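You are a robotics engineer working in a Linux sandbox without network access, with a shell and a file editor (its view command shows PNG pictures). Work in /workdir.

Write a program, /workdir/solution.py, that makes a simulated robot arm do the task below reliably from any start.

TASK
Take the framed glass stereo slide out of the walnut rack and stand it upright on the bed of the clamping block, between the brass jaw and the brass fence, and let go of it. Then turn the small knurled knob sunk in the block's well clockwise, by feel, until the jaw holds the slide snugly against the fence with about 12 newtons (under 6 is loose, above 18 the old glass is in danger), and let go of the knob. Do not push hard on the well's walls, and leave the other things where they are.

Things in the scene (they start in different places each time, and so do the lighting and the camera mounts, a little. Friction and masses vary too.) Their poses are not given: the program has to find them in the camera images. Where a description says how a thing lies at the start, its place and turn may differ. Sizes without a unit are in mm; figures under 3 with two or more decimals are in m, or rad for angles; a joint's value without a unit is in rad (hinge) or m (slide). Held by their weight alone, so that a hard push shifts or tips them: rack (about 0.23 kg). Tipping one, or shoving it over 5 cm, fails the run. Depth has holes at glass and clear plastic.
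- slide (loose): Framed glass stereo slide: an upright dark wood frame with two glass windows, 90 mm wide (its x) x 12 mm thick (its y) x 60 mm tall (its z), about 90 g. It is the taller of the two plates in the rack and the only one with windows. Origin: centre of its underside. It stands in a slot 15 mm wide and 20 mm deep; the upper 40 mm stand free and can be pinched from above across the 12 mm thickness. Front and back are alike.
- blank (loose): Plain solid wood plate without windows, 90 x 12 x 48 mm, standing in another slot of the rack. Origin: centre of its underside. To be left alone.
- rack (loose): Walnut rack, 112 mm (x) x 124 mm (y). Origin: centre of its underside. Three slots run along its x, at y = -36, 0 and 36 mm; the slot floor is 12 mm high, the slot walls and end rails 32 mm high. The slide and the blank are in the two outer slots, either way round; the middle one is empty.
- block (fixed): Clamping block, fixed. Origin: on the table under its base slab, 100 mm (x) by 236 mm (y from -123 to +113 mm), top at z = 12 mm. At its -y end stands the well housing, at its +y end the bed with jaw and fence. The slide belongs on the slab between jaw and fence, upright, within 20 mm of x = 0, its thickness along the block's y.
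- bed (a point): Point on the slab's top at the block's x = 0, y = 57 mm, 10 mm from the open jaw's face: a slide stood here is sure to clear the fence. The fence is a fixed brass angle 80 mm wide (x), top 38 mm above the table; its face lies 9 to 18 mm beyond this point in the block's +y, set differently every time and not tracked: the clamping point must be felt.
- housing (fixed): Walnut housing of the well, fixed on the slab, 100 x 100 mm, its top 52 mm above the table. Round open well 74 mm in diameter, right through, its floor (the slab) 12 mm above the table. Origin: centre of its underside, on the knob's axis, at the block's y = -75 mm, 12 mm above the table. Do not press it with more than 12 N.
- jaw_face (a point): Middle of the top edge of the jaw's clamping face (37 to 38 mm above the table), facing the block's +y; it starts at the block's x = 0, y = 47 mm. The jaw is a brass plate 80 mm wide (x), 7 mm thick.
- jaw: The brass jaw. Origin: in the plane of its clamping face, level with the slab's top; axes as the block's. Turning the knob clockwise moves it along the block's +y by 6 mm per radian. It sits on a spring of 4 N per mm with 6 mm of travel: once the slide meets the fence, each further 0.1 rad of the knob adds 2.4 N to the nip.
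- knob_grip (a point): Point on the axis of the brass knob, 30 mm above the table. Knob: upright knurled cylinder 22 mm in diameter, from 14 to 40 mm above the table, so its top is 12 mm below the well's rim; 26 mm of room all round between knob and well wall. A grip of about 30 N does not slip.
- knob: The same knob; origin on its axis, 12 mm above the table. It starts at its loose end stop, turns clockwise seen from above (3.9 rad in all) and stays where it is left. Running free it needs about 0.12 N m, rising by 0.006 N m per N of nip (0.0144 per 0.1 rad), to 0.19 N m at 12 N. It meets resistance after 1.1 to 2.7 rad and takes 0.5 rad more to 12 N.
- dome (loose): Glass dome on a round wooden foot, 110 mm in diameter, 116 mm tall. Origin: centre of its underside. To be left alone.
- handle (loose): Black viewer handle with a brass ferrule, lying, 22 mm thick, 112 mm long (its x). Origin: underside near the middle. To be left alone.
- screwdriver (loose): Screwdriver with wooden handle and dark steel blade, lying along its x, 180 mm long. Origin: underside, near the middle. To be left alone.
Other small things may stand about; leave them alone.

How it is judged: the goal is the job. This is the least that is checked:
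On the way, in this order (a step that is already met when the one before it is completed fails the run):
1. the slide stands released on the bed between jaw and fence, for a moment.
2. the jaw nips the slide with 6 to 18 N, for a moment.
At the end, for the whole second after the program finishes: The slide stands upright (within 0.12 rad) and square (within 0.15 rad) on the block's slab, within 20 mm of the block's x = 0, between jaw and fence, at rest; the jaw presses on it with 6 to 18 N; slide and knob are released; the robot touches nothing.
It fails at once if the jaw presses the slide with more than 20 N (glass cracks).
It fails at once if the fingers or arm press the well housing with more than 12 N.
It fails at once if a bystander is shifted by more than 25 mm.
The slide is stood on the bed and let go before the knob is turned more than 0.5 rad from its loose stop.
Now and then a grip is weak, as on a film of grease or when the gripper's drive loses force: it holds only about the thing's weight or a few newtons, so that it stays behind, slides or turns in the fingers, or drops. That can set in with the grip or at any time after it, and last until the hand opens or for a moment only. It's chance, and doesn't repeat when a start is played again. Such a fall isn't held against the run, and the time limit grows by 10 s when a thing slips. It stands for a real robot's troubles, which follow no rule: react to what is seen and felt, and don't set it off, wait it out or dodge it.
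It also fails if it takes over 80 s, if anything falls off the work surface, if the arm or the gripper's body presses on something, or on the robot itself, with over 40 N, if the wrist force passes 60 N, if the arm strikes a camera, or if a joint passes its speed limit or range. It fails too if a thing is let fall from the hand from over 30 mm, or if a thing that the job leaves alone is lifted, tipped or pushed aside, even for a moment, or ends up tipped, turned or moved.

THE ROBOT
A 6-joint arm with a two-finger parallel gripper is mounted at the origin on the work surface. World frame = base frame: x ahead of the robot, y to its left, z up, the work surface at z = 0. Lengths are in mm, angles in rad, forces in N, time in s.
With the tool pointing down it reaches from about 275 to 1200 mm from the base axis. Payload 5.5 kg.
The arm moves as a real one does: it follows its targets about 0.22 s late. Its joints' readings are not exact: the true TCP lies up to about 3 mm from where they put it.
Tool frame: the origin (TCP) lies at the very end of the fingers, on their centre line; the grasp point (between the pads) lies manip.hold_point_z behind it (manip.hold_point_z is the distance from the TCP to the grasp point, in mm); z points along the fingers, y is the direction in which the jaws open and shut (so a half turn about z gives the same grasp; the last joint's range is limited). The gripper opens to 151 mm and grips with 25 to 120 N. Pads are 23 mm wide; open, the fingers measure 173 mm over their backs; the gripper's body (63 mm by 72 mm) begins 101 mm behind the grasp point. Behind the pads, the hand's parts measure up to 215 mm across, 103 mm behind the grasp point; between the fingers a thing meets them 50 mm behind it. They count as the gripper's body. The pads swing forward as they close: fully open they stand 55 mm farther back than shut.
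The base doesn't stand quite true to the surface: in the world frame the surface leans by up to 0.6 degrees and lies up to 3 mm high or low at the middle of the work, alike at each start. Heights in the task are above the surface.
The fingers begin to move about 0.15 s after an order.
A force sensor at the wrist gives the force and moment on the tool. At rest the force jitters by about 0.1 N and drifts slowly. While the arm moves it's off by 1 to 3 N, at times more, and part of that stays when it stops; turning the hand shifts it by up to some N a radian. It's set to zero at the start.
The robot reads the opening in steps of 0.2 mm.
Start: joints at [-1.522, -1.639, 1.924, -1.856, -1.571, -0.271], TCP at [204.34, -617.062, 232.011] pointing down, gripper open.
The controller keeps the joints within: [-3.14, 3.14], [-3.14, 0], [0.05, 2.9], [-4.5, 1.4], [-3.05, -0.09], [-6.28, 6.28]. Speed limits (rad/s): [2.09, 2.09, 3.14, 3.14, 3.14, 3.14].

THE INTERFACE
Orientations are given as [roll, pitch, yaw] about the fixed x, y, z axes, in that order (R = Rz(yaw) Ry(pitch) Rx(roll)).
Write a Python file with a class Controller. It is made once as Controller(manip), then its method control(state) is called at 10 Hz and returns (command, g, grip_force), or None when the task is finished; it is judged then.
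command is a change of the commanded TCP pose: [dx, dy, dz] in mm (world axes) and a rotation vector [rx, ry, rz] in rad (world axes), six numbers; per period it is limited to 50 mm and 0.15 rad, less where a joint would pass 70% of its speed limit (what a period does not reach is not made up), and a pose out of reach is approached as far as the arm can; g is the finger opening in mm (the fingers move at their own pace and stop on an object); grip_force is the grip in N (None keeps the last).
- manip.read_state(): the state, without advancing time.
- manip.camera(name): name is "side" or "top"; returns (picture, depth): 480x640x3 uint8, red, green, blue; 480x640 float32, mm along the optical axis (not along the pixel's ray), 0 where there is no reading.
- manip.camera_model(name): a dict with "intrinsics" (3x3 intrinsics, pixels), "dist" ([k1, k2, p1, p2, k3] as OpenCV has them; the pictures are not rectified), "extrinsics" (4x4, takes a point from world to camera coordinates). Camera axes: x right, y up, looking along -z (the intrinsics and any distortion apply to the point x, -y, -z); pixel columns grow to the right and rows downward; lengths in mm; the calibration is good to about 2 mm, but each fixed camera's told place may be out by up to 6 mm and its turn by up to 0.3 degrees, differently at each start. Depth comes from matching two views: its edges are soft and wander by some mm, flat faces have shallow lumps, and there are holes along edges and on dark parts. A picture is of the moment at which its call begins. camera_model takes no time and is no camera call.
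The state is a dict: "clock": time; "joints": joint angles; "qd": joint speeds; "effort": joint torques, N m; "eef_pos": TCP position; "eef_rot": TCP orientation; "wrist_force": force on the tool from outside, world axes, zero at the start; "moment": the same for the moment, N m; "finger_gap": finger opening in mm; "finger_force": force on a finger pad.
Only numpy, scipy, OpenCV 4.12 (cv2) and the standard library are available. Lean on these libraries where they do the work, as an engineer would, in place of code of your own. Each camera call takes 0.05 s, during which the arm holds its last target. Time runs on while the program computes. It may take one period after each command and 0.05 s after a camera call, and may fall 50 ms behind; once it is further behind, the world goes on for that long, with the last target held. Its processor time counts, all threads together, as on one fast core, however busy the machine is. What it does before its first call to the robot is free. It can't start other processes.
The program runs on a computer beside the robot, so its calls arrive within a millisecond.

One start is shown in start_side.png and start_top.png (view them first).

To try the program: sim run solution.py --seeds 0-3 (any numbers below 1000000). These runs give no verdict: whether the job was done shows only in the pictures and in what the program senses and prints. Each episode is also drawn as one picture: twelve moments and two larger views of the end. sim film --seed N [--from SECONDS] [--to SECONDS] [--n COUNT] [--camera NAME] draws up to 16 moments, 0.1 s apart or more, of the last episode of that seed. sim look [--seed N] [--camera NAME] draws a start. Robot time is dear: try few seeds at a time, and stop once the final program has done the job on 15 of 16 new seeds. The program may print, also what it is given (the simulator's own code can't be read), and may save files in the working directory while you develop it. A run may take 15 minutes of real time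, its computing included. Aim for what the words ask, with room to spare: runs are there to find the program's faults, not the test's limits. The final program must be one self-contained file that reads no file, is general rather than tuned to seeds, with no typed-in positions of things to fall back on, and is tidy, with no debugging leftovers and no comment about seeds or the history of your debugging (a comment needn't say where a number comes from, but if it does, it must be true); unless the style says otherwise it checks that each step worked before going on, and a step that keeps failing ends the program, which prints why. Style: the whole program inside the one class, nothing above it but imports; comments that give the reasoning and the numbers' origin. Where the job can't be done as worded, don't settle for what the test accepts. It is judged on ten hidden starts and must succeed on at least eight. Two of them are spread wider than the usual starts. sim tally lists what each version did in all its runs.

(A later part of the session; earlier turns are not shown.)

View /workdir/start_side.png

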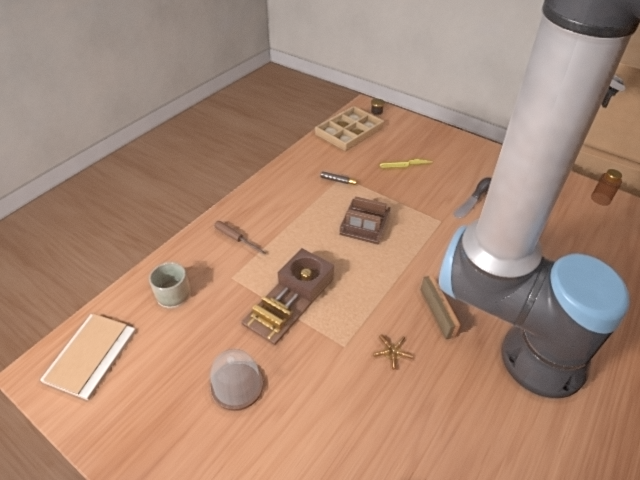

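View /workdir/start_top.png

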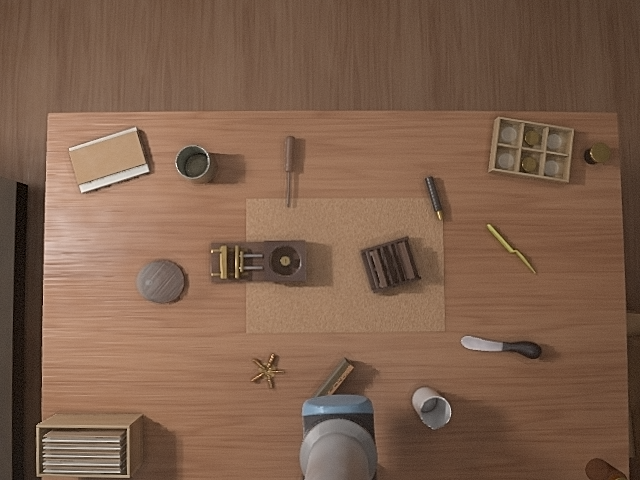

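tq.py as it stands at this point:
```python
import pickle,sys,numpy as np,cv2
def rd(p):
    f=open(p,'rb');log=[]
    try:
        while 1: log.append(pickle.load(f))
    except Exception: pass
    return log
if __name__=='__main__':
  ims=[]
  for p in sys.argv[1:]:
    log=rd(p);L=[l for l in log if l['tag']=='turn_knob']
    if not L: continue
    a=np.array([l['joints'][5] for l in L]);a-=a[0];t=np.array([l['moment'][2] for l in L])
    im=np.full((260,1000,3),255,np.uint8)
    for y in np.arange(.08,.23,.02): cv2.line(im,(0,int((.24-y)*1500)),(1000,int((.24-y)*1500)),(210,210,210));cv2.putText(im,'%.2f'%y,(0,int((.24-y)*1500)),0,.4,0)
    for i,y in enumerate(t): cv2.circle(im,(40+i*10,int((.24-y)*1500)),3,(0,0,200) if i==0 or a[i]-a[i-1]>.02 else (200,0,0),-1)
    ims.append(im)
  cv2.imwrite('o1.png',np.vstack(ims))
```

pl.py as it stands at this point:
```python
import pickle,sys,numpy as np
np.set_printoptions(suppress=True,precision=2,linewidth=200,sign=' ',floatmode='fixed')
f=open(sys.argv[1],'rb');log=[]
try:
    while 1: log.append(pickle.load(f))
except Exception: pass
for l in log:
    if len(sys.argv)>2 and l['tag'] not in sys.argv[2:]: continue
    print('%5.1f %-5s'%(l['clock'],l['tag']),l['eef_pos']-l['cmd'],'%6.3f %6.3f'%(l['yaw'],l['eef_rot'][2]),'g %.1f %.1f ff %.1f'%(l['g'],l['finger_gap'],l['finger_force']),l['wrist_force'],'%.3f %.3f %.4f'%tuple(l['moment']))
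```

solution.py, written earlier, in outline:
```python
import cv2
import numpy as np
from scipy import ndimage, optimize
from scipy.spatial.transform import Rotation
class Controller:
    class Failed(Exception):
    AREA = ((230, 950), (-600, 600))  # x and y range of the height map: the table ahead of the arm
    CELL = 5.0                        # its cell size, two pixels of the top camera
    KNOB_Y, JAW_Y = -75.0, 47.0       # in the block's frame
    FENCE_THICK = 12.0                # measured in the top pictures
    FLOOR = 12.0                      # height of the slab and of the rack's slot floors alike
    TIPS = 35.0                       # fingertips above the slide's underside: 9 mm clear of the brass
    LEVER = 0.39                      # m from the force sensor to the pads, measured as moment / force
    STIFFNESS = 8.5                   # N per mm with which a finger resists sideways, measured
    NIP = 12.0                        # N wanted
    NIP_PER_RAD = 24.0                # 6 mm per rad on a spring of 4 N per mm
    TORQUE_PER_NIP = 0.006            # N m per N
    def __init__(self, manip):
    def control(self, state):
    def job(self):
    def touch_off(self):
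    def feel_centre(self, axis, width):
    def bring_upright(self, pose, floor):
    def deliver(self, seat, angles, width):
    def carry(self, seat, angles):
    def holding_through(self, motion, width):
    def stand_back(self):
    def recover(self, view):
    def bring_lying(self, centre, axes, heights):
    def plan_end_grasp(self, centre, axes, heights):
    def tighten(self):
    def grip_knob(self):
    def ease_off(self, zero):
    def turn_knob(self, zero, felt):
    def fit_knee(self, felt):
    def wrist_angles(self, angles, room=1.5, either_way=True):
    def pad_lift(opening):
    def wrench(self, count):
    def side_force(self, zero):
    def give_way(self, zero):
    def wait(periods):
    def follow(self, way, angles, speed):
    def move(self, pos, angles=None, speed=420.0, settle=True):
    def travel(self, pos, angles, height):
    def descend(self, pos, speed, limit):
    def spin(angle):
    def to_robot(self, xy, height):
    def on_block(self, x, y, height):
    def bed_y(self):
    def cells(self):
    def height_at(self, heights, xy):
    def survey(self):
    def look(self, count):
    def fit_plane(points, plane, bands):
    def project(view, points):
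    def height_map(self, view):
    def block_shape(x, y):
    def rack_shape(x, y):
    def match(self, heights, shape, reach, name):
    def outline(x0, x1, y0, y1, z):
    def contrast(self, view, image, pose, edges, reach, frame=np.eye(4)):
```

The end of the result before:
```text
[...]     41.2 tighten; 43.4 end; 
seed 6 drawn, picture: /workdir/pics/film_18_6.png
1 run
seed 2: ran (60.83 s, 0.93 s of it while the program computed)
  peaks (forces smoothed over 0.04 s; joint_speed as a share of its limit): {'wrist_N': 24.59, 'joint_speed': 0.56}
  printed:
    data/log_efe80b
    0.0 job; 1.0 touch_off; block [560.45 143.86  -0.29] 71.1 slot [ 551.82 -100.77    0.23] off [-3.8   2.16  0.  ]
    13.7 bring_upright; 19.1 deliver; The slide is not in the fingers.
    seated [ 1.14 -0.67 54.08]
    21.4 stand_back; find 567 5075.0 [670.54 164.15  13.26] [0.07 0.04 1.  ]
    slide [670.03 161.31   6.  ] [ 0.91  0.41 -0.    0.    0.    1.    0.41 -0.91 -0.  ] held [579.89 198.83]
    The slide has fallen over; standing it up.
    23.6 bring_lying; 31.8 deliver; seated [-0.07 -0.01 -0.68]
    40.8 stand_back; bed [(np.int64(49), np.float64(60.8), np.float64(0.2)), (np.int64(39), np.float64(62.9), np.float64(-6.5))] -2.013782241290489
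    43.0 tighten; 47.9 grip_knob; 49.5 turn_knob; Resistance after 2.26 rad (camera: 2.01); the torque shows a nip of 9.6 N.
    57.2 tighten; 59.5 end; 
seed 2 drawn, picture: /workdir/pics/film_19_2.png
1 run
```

```bash
cd /workdir; sim film --seed 2 --from 20 --to 43 --n 16; python3 tq.py data/log_efe80b.pkl data/log_a49d24.pkl; cat > v6.py <<'E'
import pickle,numpy as np,cv2,sys
from solution import Controller
class M:
    def __init__(s,d): s.d=d;s.i=0
    def camera(s,n): s.i+=1;return s.d[n][s.i%len(s.d[n])]
    def camera_model(s,n): return s.d[n+'_model']
def load(f):
    d=pickle.load(open(f,'rb'));c=Controller(M(d))
    for k,v in d['attrs'].items():setattr(c,k,v)
    return c,c.look(len(d['top']))
if __name__=='__main__':
    rows=[];np.set_printoptions(suppress=True,precision=2)
    for f in sys.argv[1:]:
        c,v=load(f);ok=c.stands_on_bed(v);S=8
        try: ce,ax=c.find_slide(v);print(f,ok,ce,ax.T.ravel())
        except c.Failed as e: print(f,ok,e);ce,ax=np.r_[c.last_held,0],None
        u=c.project(v,[ce])[0].astype(int);sl=np.s_[u[1]-35:u[1]+35,u[0]-35:u[0]+35]
        im=cv2.resize(np.clip(v['picture'][sl][...,::-1]*1.3,0,255).astype(np.uint8),None,fx=S,fy=S,interpolation=cv2.INTER_CUBIC)
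        if ax is not None:
            P=np.array([[x,y,z] for x in(-45,45) for y in(-6,6) for z in(-30,30)]);q=((c.project(v,P@ax.T+ce)-u+35.5)*S).astype(int)
            for i in range(8):
                for j in range(i):
                    if bin(i^j).count('1')==1: cv2.line(im,tuple(q[i]),tuple(q[j]),(0,0,255) if i&j&1 else (0,255,0))
        dep=v['depth'][sl];m=np.percentile(dep[dep>0],90);col=cv2.applyColorMap(np.clip((m-dep)*2.8+20,0,255).astype(np.uint8),cv2.COLORMAP_TURBO);col[dep==0]=0
        rows.append(np.vstack([im,cv2.resize(col,None,fx=S,fy=S,interpolation=0)]))
    cv2.imwrite('o2.png',np.hstack(rows))
E
python3 v6.py data/log_efe80b_[12].snap data/log_a49d24_1.snap
```

View /workdir/pics/part_2_0.png

View /workdir/o2.png

View /workdir/o1.png

```text
picture: /workdir/pics/part_1_2.png
find 567 5075.0 [670.54 164.15  13.26] [0.07 0.04 1.  ]
data/log_efe80b_1.snap False [670.03 161.31   6.  ] [ 0.91  0.41 -0.    0.    0.    1.    0.41 -0.91 -0.  ]
bed [(np.int64(49), np.float64(60.8), np.float64(0.2)), (np.int64(39), np.float64(62.9), np.float64(-6.5))] -2.01378113950145
find 505 3425.0 [576.57 200.06  43.12] [-0.37 -0.89 -0.25]
data/log_efe80b_2.snap True [575.26 198.04  33.79] [-0.91  0.41  0.   -0.41 -0.91  0.    0.    0.    1.  ]
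bed [(np.int64(51), np.float64(60.8), np.float64(1.1)), (np.int64(68), np.float64(64.9), np.float64(-0.3))] 2.4737712039006396
find 506 3475.0 [629.47 126.33  45.18] [-0.09 -0.96  0.28]
data/log_a49d24_1.snap True [630.8  127.3   33.99] [-1.   0.1  0.  -0.1 -1.   0.   0.   0.   1. ]
```

```text
The path /workdir/pics/part_2_0.png does not exist. Please provide a valid path.
```

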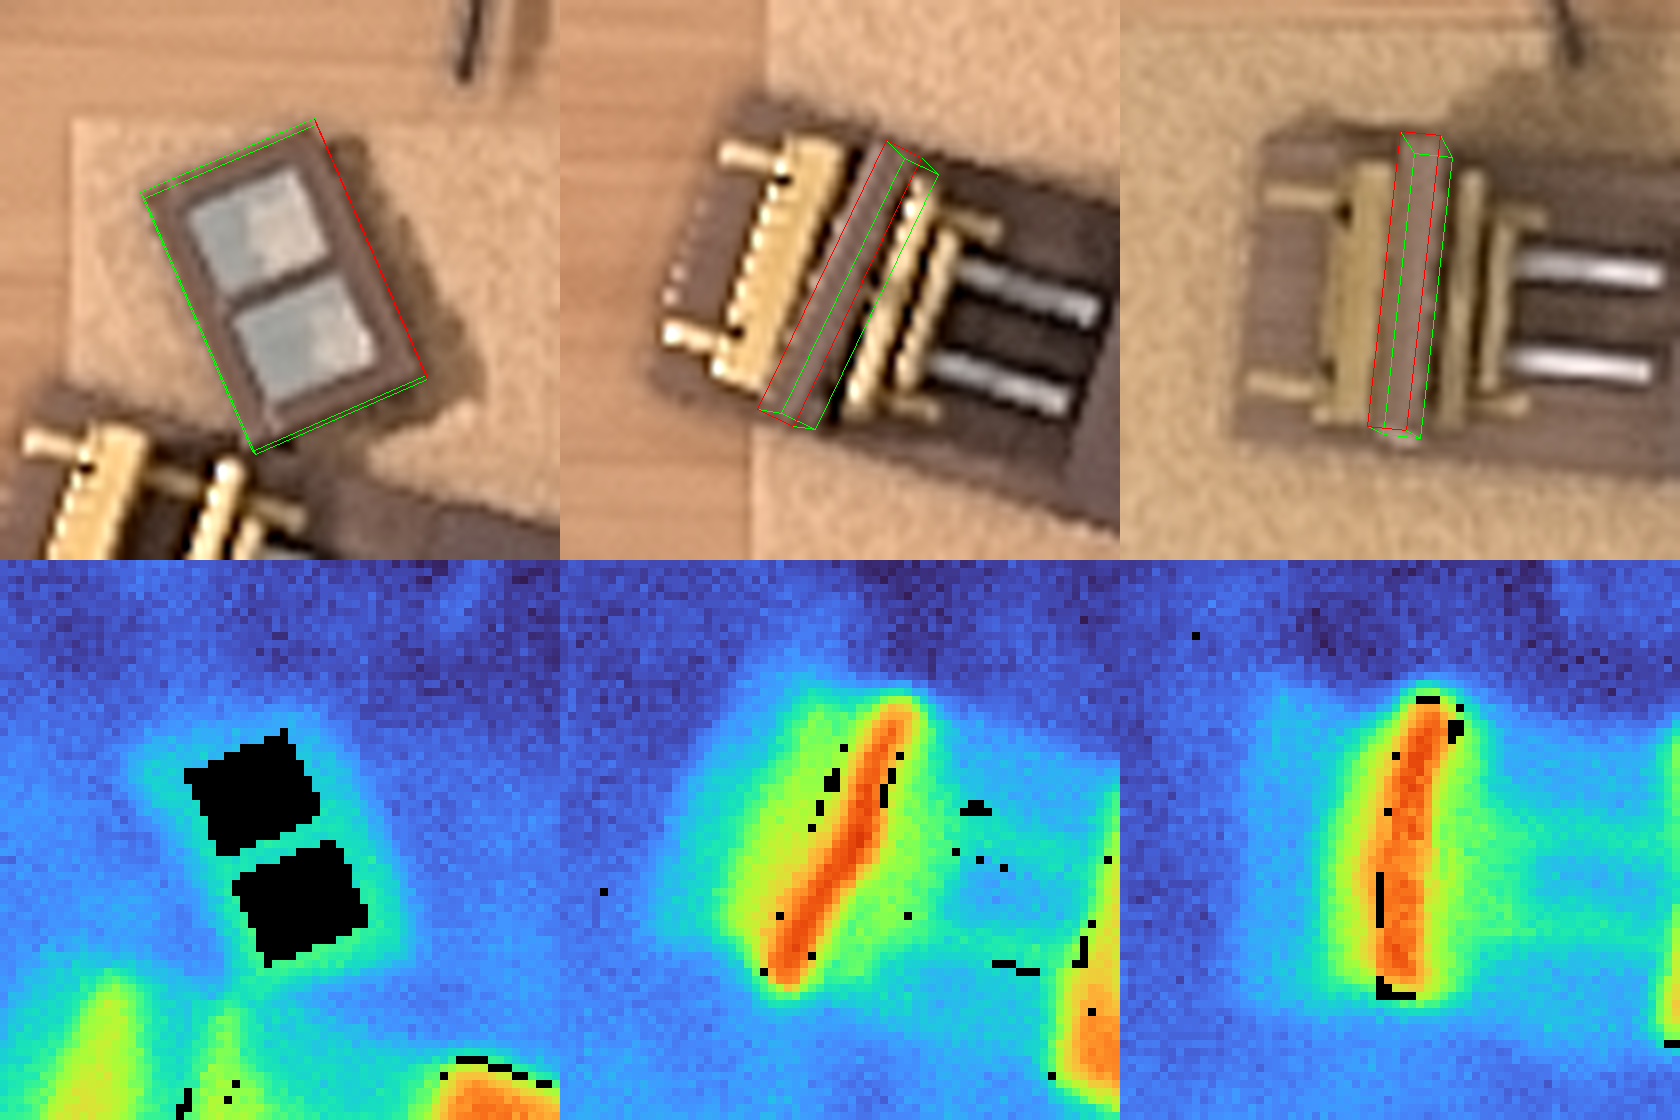

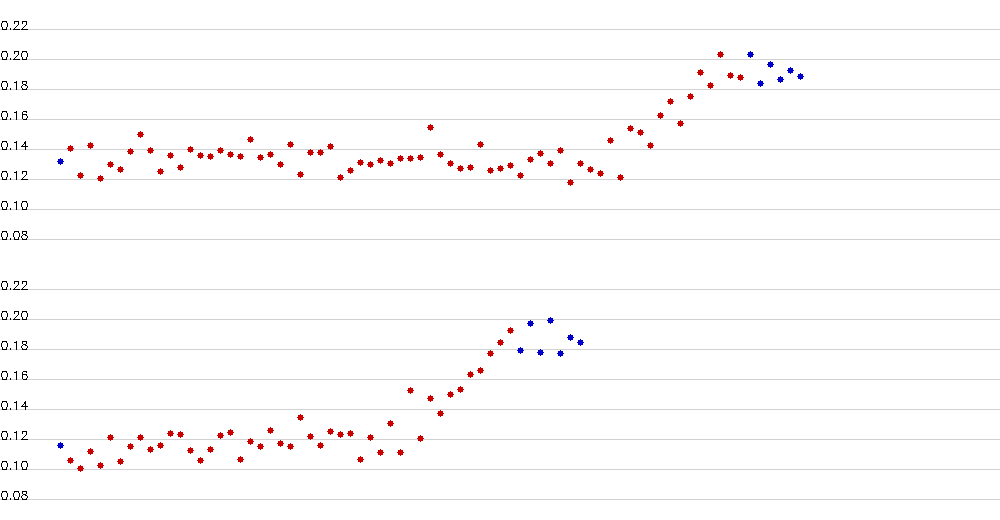

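View /workdir/pics/part_1_2.png

```bash
cd /workdir; python3 pl.py data/log_efe80b.pkl bring_lying | tail -52 | cut -c1-140;python3 pl.py data/log_efe80b.pkl deliver | tail -20 | cut -c1-140
```

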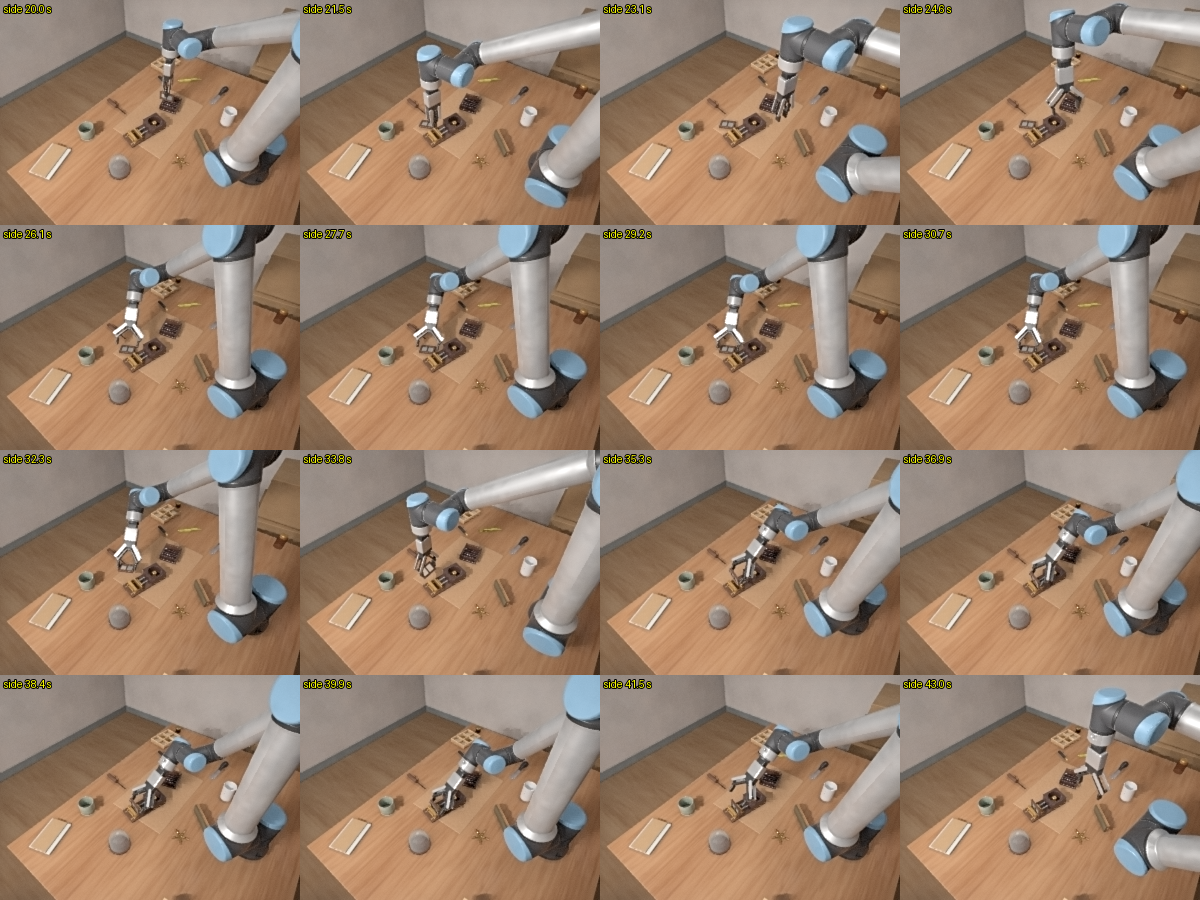

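```text
 26.6 bring_lying [ 0.04 -0.02  8.81] -1.147 -1.147 g 112.0 111.9 ff 0.0 [ 0.20 -0.22  0.03] -2.034 -0.896 0.0096
 26.7 bring_lying [ 0.02 -0.02  9.19] -1.147 -1.147 g 112.0 111.9 ff 0.0 [-0.00 -0.11 -0.03] -2.038 -0.902 -0.0028
 26.8 bring_lying [ 0.02 -0.01  9.36] -1.147 -1.147 g 112.0 111.9 ff 0.0 [-0.15 -0.19  0.45] -2.044 -0.914 -0.0006
 26.9 bring_lying [ 0.01 -0.01  7.42] -1.147 -1.147 g 112.0 111.9 ff 0.0 [-0.31 -0.08 -0.15] -2.044 -0.906 -0.0002
 27.0 bring_lying [ 0.00 -0.01  4.51] -1.147 -1.147 g 112.0 111.9 ff 0.0 [-0.15  0.07 -0.61] -2.045 -0.919 -0.0003
 27.1 bring_lying [-0.05  0.01  2.27] -1.147 -1.147 g 112.0 111.9 ff 0.0 [-0.19  0.01 -0.50] -2.079 -0.912 0.0031
 27.2 bring_lying [-0.05  0.01  1.02] -1.147 -1.147 g 112.0 111.9 ff 0.0 [ 0.16  0.00 -0.43] -2.060 -0.926 0.0068
 27.3 bring_lying [-0.02 -0.00  0.44] -1.147 -1.147 g 112.0 111.9 ff 0.0 [ 0.03 -0.04 -0.05] -2.043 -0.915 -0.0020
 27.4 bring_lying [-0.02 -0.00  0.19] -1.147 -1.147 g 112.0 111.9 ff 0.0 [-0.27 -0.05 -0.11] -2.053 -0.906 -0.0038
 27.5 bring_lying [-0.00 -0.01  0.89] -1.147 -1.147 g 112.0 111.9 ff 0.0 [-0.01 -0.14 -0.02] -2.039 -0.917 0.0056
 27.6 bring_lying [ 0.02 -0.01  1.62] -1.147 -1.147 g 112.0 111.9 ff 0.0 [-0.14 -0.20  0.08] -2.032 -0.907 0.0050
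 27.7 bring_lying [ 0.01 -0.01  2.11] -1.147 -1.147 g 112.0 111.9 ff 0.0 [ 0.02  0.06  0.23] -2.036 -0.897 -0.0093
 27.8 bring_lying [-0.00  0.00  2.35] -1.147 -1.147 g 112.0 111.9 ff 0.0 [ 0.02 -0.20 -0.00] -2.044 -0.923 0.0014
 27.9 bring_lying [-0.00 -0.01  2.45] -1.147 -1.147 g 112.0 111.9 ff 0.0 [-0.12 -0.11 -0.04] -2.043 -0.904 0.0016
 28.0 bring_lying [-0.01 -0.01  2.50] -1.147 -1.147 g 112.0 111.9 ff 0.0 [ 0.12 -0.01 -0.04] -2.045 -0.912 -0.0006
 28.1 bring_lying [-0.00 -0.01  2.51] -1.147 -1.147 g 112.0 111.9 ff 0.0 [-0.02 -0.09 -0.00] -2.052 -0.918 0.0049
 28.2 bring_lying [-0.01 -0.01  2.53] -1.147 -1.147 g 112.0 111.9 ff 0.0 [ 0.08 -0.32  0.11] -2.047 -0.907 0.0009
 28.3 bring_lying [-0.01 -0.00  2.53] -1.147 -1.147 g 112.0 111.9 ff 0.0 [-0.04 -0.22  0.04] -2.047 -0.914 0.0031
 28.4 bring_lying [-0.00 -0.01  2.53] -1.147 -1.147 g 112.0 111.9 ff 0.0 [ 0.04 -0.11  0.10] -2.042 -0.926 -0.0016
 28.5 bring_lying [ 0.01  0.00  2.53] -1.147 -1.147 g 112.0 111.9 ff 0.0 [ 0.26 -0.10 -0.05] -2.036 -0.920 0.0027
 28.6 bring_lying [-0.00 -0.01  2.53] -1.147 -1.147 g 112.0 111.9 ff 0.0 [ 0.27 -0.14 -0.13] -2.036 -0.907 0.0060
 28.7 bring_lying [-0.01 -0.01  2.53] -1.147 -1.147 g 112.0 111.9 ff 0.0 [ 0.49 -0.33  0.01] -2.038 -0.908 -0.0021
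 28.8 bring_lying [-0.00 -0.01  2.53] -1.147 -1.147 g 112.0 111.9 ff 0.0 [ 0.25 -0.06  0.17] -2.031 -0.900 0.0046
 28.9 bring_lying [ 0.00 -0.01  2.54] -1.147 -1.147 g 112.0 111.9 ff 0.0 [-0.02  0.03 -0.01] -2.042 -0.914 0.0037
 29.0 bring_lying [ 0.03 -0.00  2.56] -1.147 -1.147 g 112.0 111.9 ff 0.5 [ 0.23 -0.16  1.32] -1.774 -0.734 -0.0203
 29.1 bring_lying [ 0.00  0.00 -1.00] -1.147 -1.147 g 112.0 111.9 ff 1.6 [ 0.84 -0.71  4.26] -1.247 -0.350 -0.0543
 29.2 bring_lying [ 0.15  0.00 -0.71] -1.147 -1.147 g 112.0 111.9 ff 2.5 [ 0.95 -1.20  7.21] -0.741 0.088 -0.0293
 29.3 bring_lying [ 0.15 -0.02 -0.34] -1.147 -1.147 g 112.0 111.9 ff 1.2 [ 0.74 -0.59  2.92] -1.476 -0.611 -0.0981
 29.4 bring_lying [ 0.17 -0.03 -0.05] -1.147 -1.147 g 112.0 111.9 ff 0.6 [ 0.73 -0.32  1.03] -1.863 -0.953 -0.1227
 29.5 bring_lying [ 0.14 -0.03 -0.86] -1.147 -1.147 g 112.0 111.9 ff 0.6 [ 0.80 -0.29  0.59] -1.955 -1.054 -0.1698
 29.6 bring_lying [ 0.15 -0.04 -2.56] -1.147 -1.147 g 112.0 111.9 ff 0.5 [ 0.96 -0.33  0.23] -2.011 -1.101 -0.1798
 29.7 bring_lying [ 0.06 -0.03 -4.88] -1.147 -1.147 g 112.0 111.9 ff 0.2 [ 0.27 -0.09 -0.15] -2.105 -1.042 -0.0715
 29.8 bring_lying [-0.02  0.00 -5.73] -1.147 -1.147 g 112.0 111.9 ff 0.0 [-0.17 -0.07 -0.42] -2.063 -0.925 0.0072
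 29.9 bring_lying [-0.03  0.01 -4.96] -1.147 -1.147 g 112.0 111.9 ff 0.0 [-0.33 -0.38 -0.65] -2.047 -0.917 0.0049
 30.0 bring_lying [ 0.00 -0.02 -3.10] -1.147 -1.147 g 112.0 111.9 ff 0.0 [-0.26 -0.39 -0.06] -2.016 -0.913 0.0011
 30.1 bring_lying [ 0.02 -0.01 -1.59] -1.147 -1.147 g 112.0 111.9 ff 0.0 [ 0.01 -0.18 -0.04] -2.027 -0.909 0.0080
 30.2 bring_lying [ 0.03 -0.01 -0.71] -1.147 -1.147 g 104.0 111.9 ff 0.0 [-0.11  0.17 -0.13] -2.037 -0.907 -0.0117
 30.3 bring_lying [ 0.03 -0.01 -0.30] -1.147 -1.147 g 98.0 111.9 ff 0.0 [ 0.10 -0.04 -0.22] -2.043 -0.914 -0.0038
 30.4 bring_lying [ 0.02 -0.01 -0.12] -1.147 -1.147 g 94.0 105.6 ff 0.0 [-0.05  0.25 -0.43] -2.062 -0.927 -0.0082
 30.5 bring_lying [ 0.01 -0.01 -0.04] -1.147 -1.147 g 91.0 98.7 ff 0.0 [-0.10  0.09 -0.19] -2.056 -0.916 -0.0131
 30.6 bring_lying [-0.00 -0.02 -0.01] -1.147 -1.147 g 88.0 94.3 ff 0.0 [-0.16  0.01 -0.27] -2.056 -0.914 -0.0038
 30.7 bring_lying [-0.00 -0.01 -0.00] -1.147 -1.147 g 70.0 91.2 ff 0.0 [-0.15 -0.12 -0.17] -2.054 -0.905 -0.0026
 30.8 bring_lying [ 0.16 -0.01  0.22] -1.147 -1.147 g 70.0 88.7 ff 33.1 [-1.01 -1.15  7.23] -0.623 0.197 0.3920
 30.9 bring_lying [ 0.42  0.01  0.52] -1.147 -1.146 g 70.0 87.6 ff 68.4 [-0.18 -0.42  9.65] 0.270 0.261 0.0687
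 31.0 bring_lying [ 0.45  0.04  0.54] -1.147 -1.146 g 70.0 87.6 ff 68.3 [-0.15 -0.68  9.54] 0.144 0.244 0.0944
 31.1 bring_lying [ 0.44  0.03 -1.48] -1.147 -1.146 g 70.0 87.6 ff 68.3 [-0.14 -0.69  9.55] 0.135 0.221 0.0961
 31.2 bring_lying [ 0.44  0.02 -5.41] -1.147 -1.146 g 70.0 87.6 ff 68.8 [ 0.31 -0.41  7.40] -0.280 -0.135 -0.0832
 31.3 bring_lying [  0.21  -0.03 -10.93] -1.147 -1.147 g 70.0 87.4 ff 70.8 [ 0.17 -0.56 -1.23] -2.308 -1.039 -0.0083
 31.4 bring_lying [ -0.13   0.00 -15.02] -1.147 -1.147 g 70.0 87.4 ff 70.8 [-0.28 -0.34 -1.16] -2.322 -1.041 0.0081
 31.5 bring_lying [ -0.11  -0.00 -17.21] -1.147 -1.147 g 70.0 87.4 ff 70.8 [ 0.08 -0.04 -1.50] -2.309 -1.032 0.0031
 31.6 bring_lying [ -0.08  -0.01 -16.24] -1.147 -1.147 g 70.0 87.4 ff 70.8 [ 0.01 -0.53 -1.13] -2.296 -1.033 -0.0065
 31.7 bring_lying [ -0.03  -0.02 -12.73] -1.147 -1.147 g 70.0 87.4 ff 70.8 [ 0.07  0.08 -0.86] -2.264 -1.027 0.0067
 38.8 deliver [-0.07 -0.01  3.09]  1.281  1.281 g 70.0 87.4 ff 71.1 [-0.34  0.35 -1.01] -2.421 0.723 0.0241
 38.9 deliver [-0.08  0.00  3.09]  1.281  1.281 g 70.0 87.4 ff 71.1 [-0.22  0.07 -0.75] -2.419 0.733 0.0155
 39.0 deliver [-0.08 -0.00  3.09]  1.281  1.281 g 70.0 87.4 ff 71.1 [-0.24  0.11 -0.74] -2.403 0.729 0.0162
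 39.1 deliver [-0.08 -0.00  3.09]  1.281  1.281 g 70.0 87.4 ff 71.1 [-0.05 -0.06 -1.06] -2.404 0.722 0.0080
 39.2 deliver [-0.08 -0.01  3.09]  1.281  1.281 g 70.0 87.4 ff 71.1 [-0.31  0.10 -0.85] -2.410 0.734 0.0199
 39.3 deliver [-0.08  0.00  3.09]  1.281  1.281 g 70.0 87.4 ff 71.1 [-0.35 -0.05 -0.89] -2.420 0.737 -0.0070
 39.4 deliver [-0.08 -0.00  3.09]  1.281  1.281 g 70.0 87.4 ff 71.1 [-0.26  0.02 -0.79] -2.407 0.725 0.0125
 39.5 deliver [-0.08 -0.01  3.09]  1.281  1.281 g 70.0 87.4 ff 71.1 [-0.25  0.05 -0.94] -2.407 0.740 0.0010
 39.6 deliver [-0.07 -0.02  3.09]  1.281  1.281 g 70.0 87.4 ff 71.1 [-0.27 -0.10 -0.86] -2.403 0.712 0.0059
 39.7 deliver [ 0.00  0.00 -1.00]  1.281  1.281 g 70.0 87.4 ff 71.4 [-1.35 -0.79  3.10] -1.454 0.874 0.2690
 39.8 deliver [ 0.39  0.13 -0.56]  1.281  1.281 g 70.0 87.4 ff 71.8 [-3.73 -0.44 13.43] 1.367 1.130 0.9490
 39.9 deliver [ 0.29  0.08 -0.31]  1.281  1.281 g 70.0 87.4 ff 71.2 [-0.10  1.20  2.80] -1.018 0.468 -0.0513
 40.0 deliver [ 0.15 -0.03 -0.11]  1.281  1.281 g 70.0 87.4 ff 71.1 [-0.12  0.15  0.55] -2.057 0.566 -0.0778
 40.1 deliver [ 0.02 -0.01 -0.06]  1.281  1.281 g 89.0 87.4 ff 71.1 [-0.19  0.03 -0.17] -2.217 0.637 -0.0425
 40.2 deliver [-0.01 -0.01 -0.04]  1.281  1.281 g 91.0 87.4 ff 71.1 [-0.20  0.03 -0.39] -2.272 0.646 -0.0450
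 40.3 deliver [-0.07  0.01 -0.06]  1.281  1.281 g 94.0 89.1 ff 25.5 [-0.09  0.48 -1.12] -2.298 0.682 0.0163
 40.4 deliver [-0.07  0.02 -0.04]  1.281  1.281 g 100.0 91.0 ff 0.1 [-0.13  0.11  0.08] -2.204 0.625 -0.0424
 40.5 deliver [-0.01 -0.00  0.00]  1.281  1.281 g 110.0 93.9 ff 0.0 [-0.23 -0.02  0.07] -2.148 0.633 0.0125
 40.6 deliver [-0.00  0.00  0.01]  1.281  1.281 g 110.0 99.3 ff 0.0 [-0.29 -0.08  0.21] -2.172 0.638 0.0087
 40.7 deliver [-0.01  0.00  0.01]  1.281  1.281 g 110.0 106.4 ff 0.0 [-0.45 -0.18  0.38] -2.149 0.655 0.0161
```

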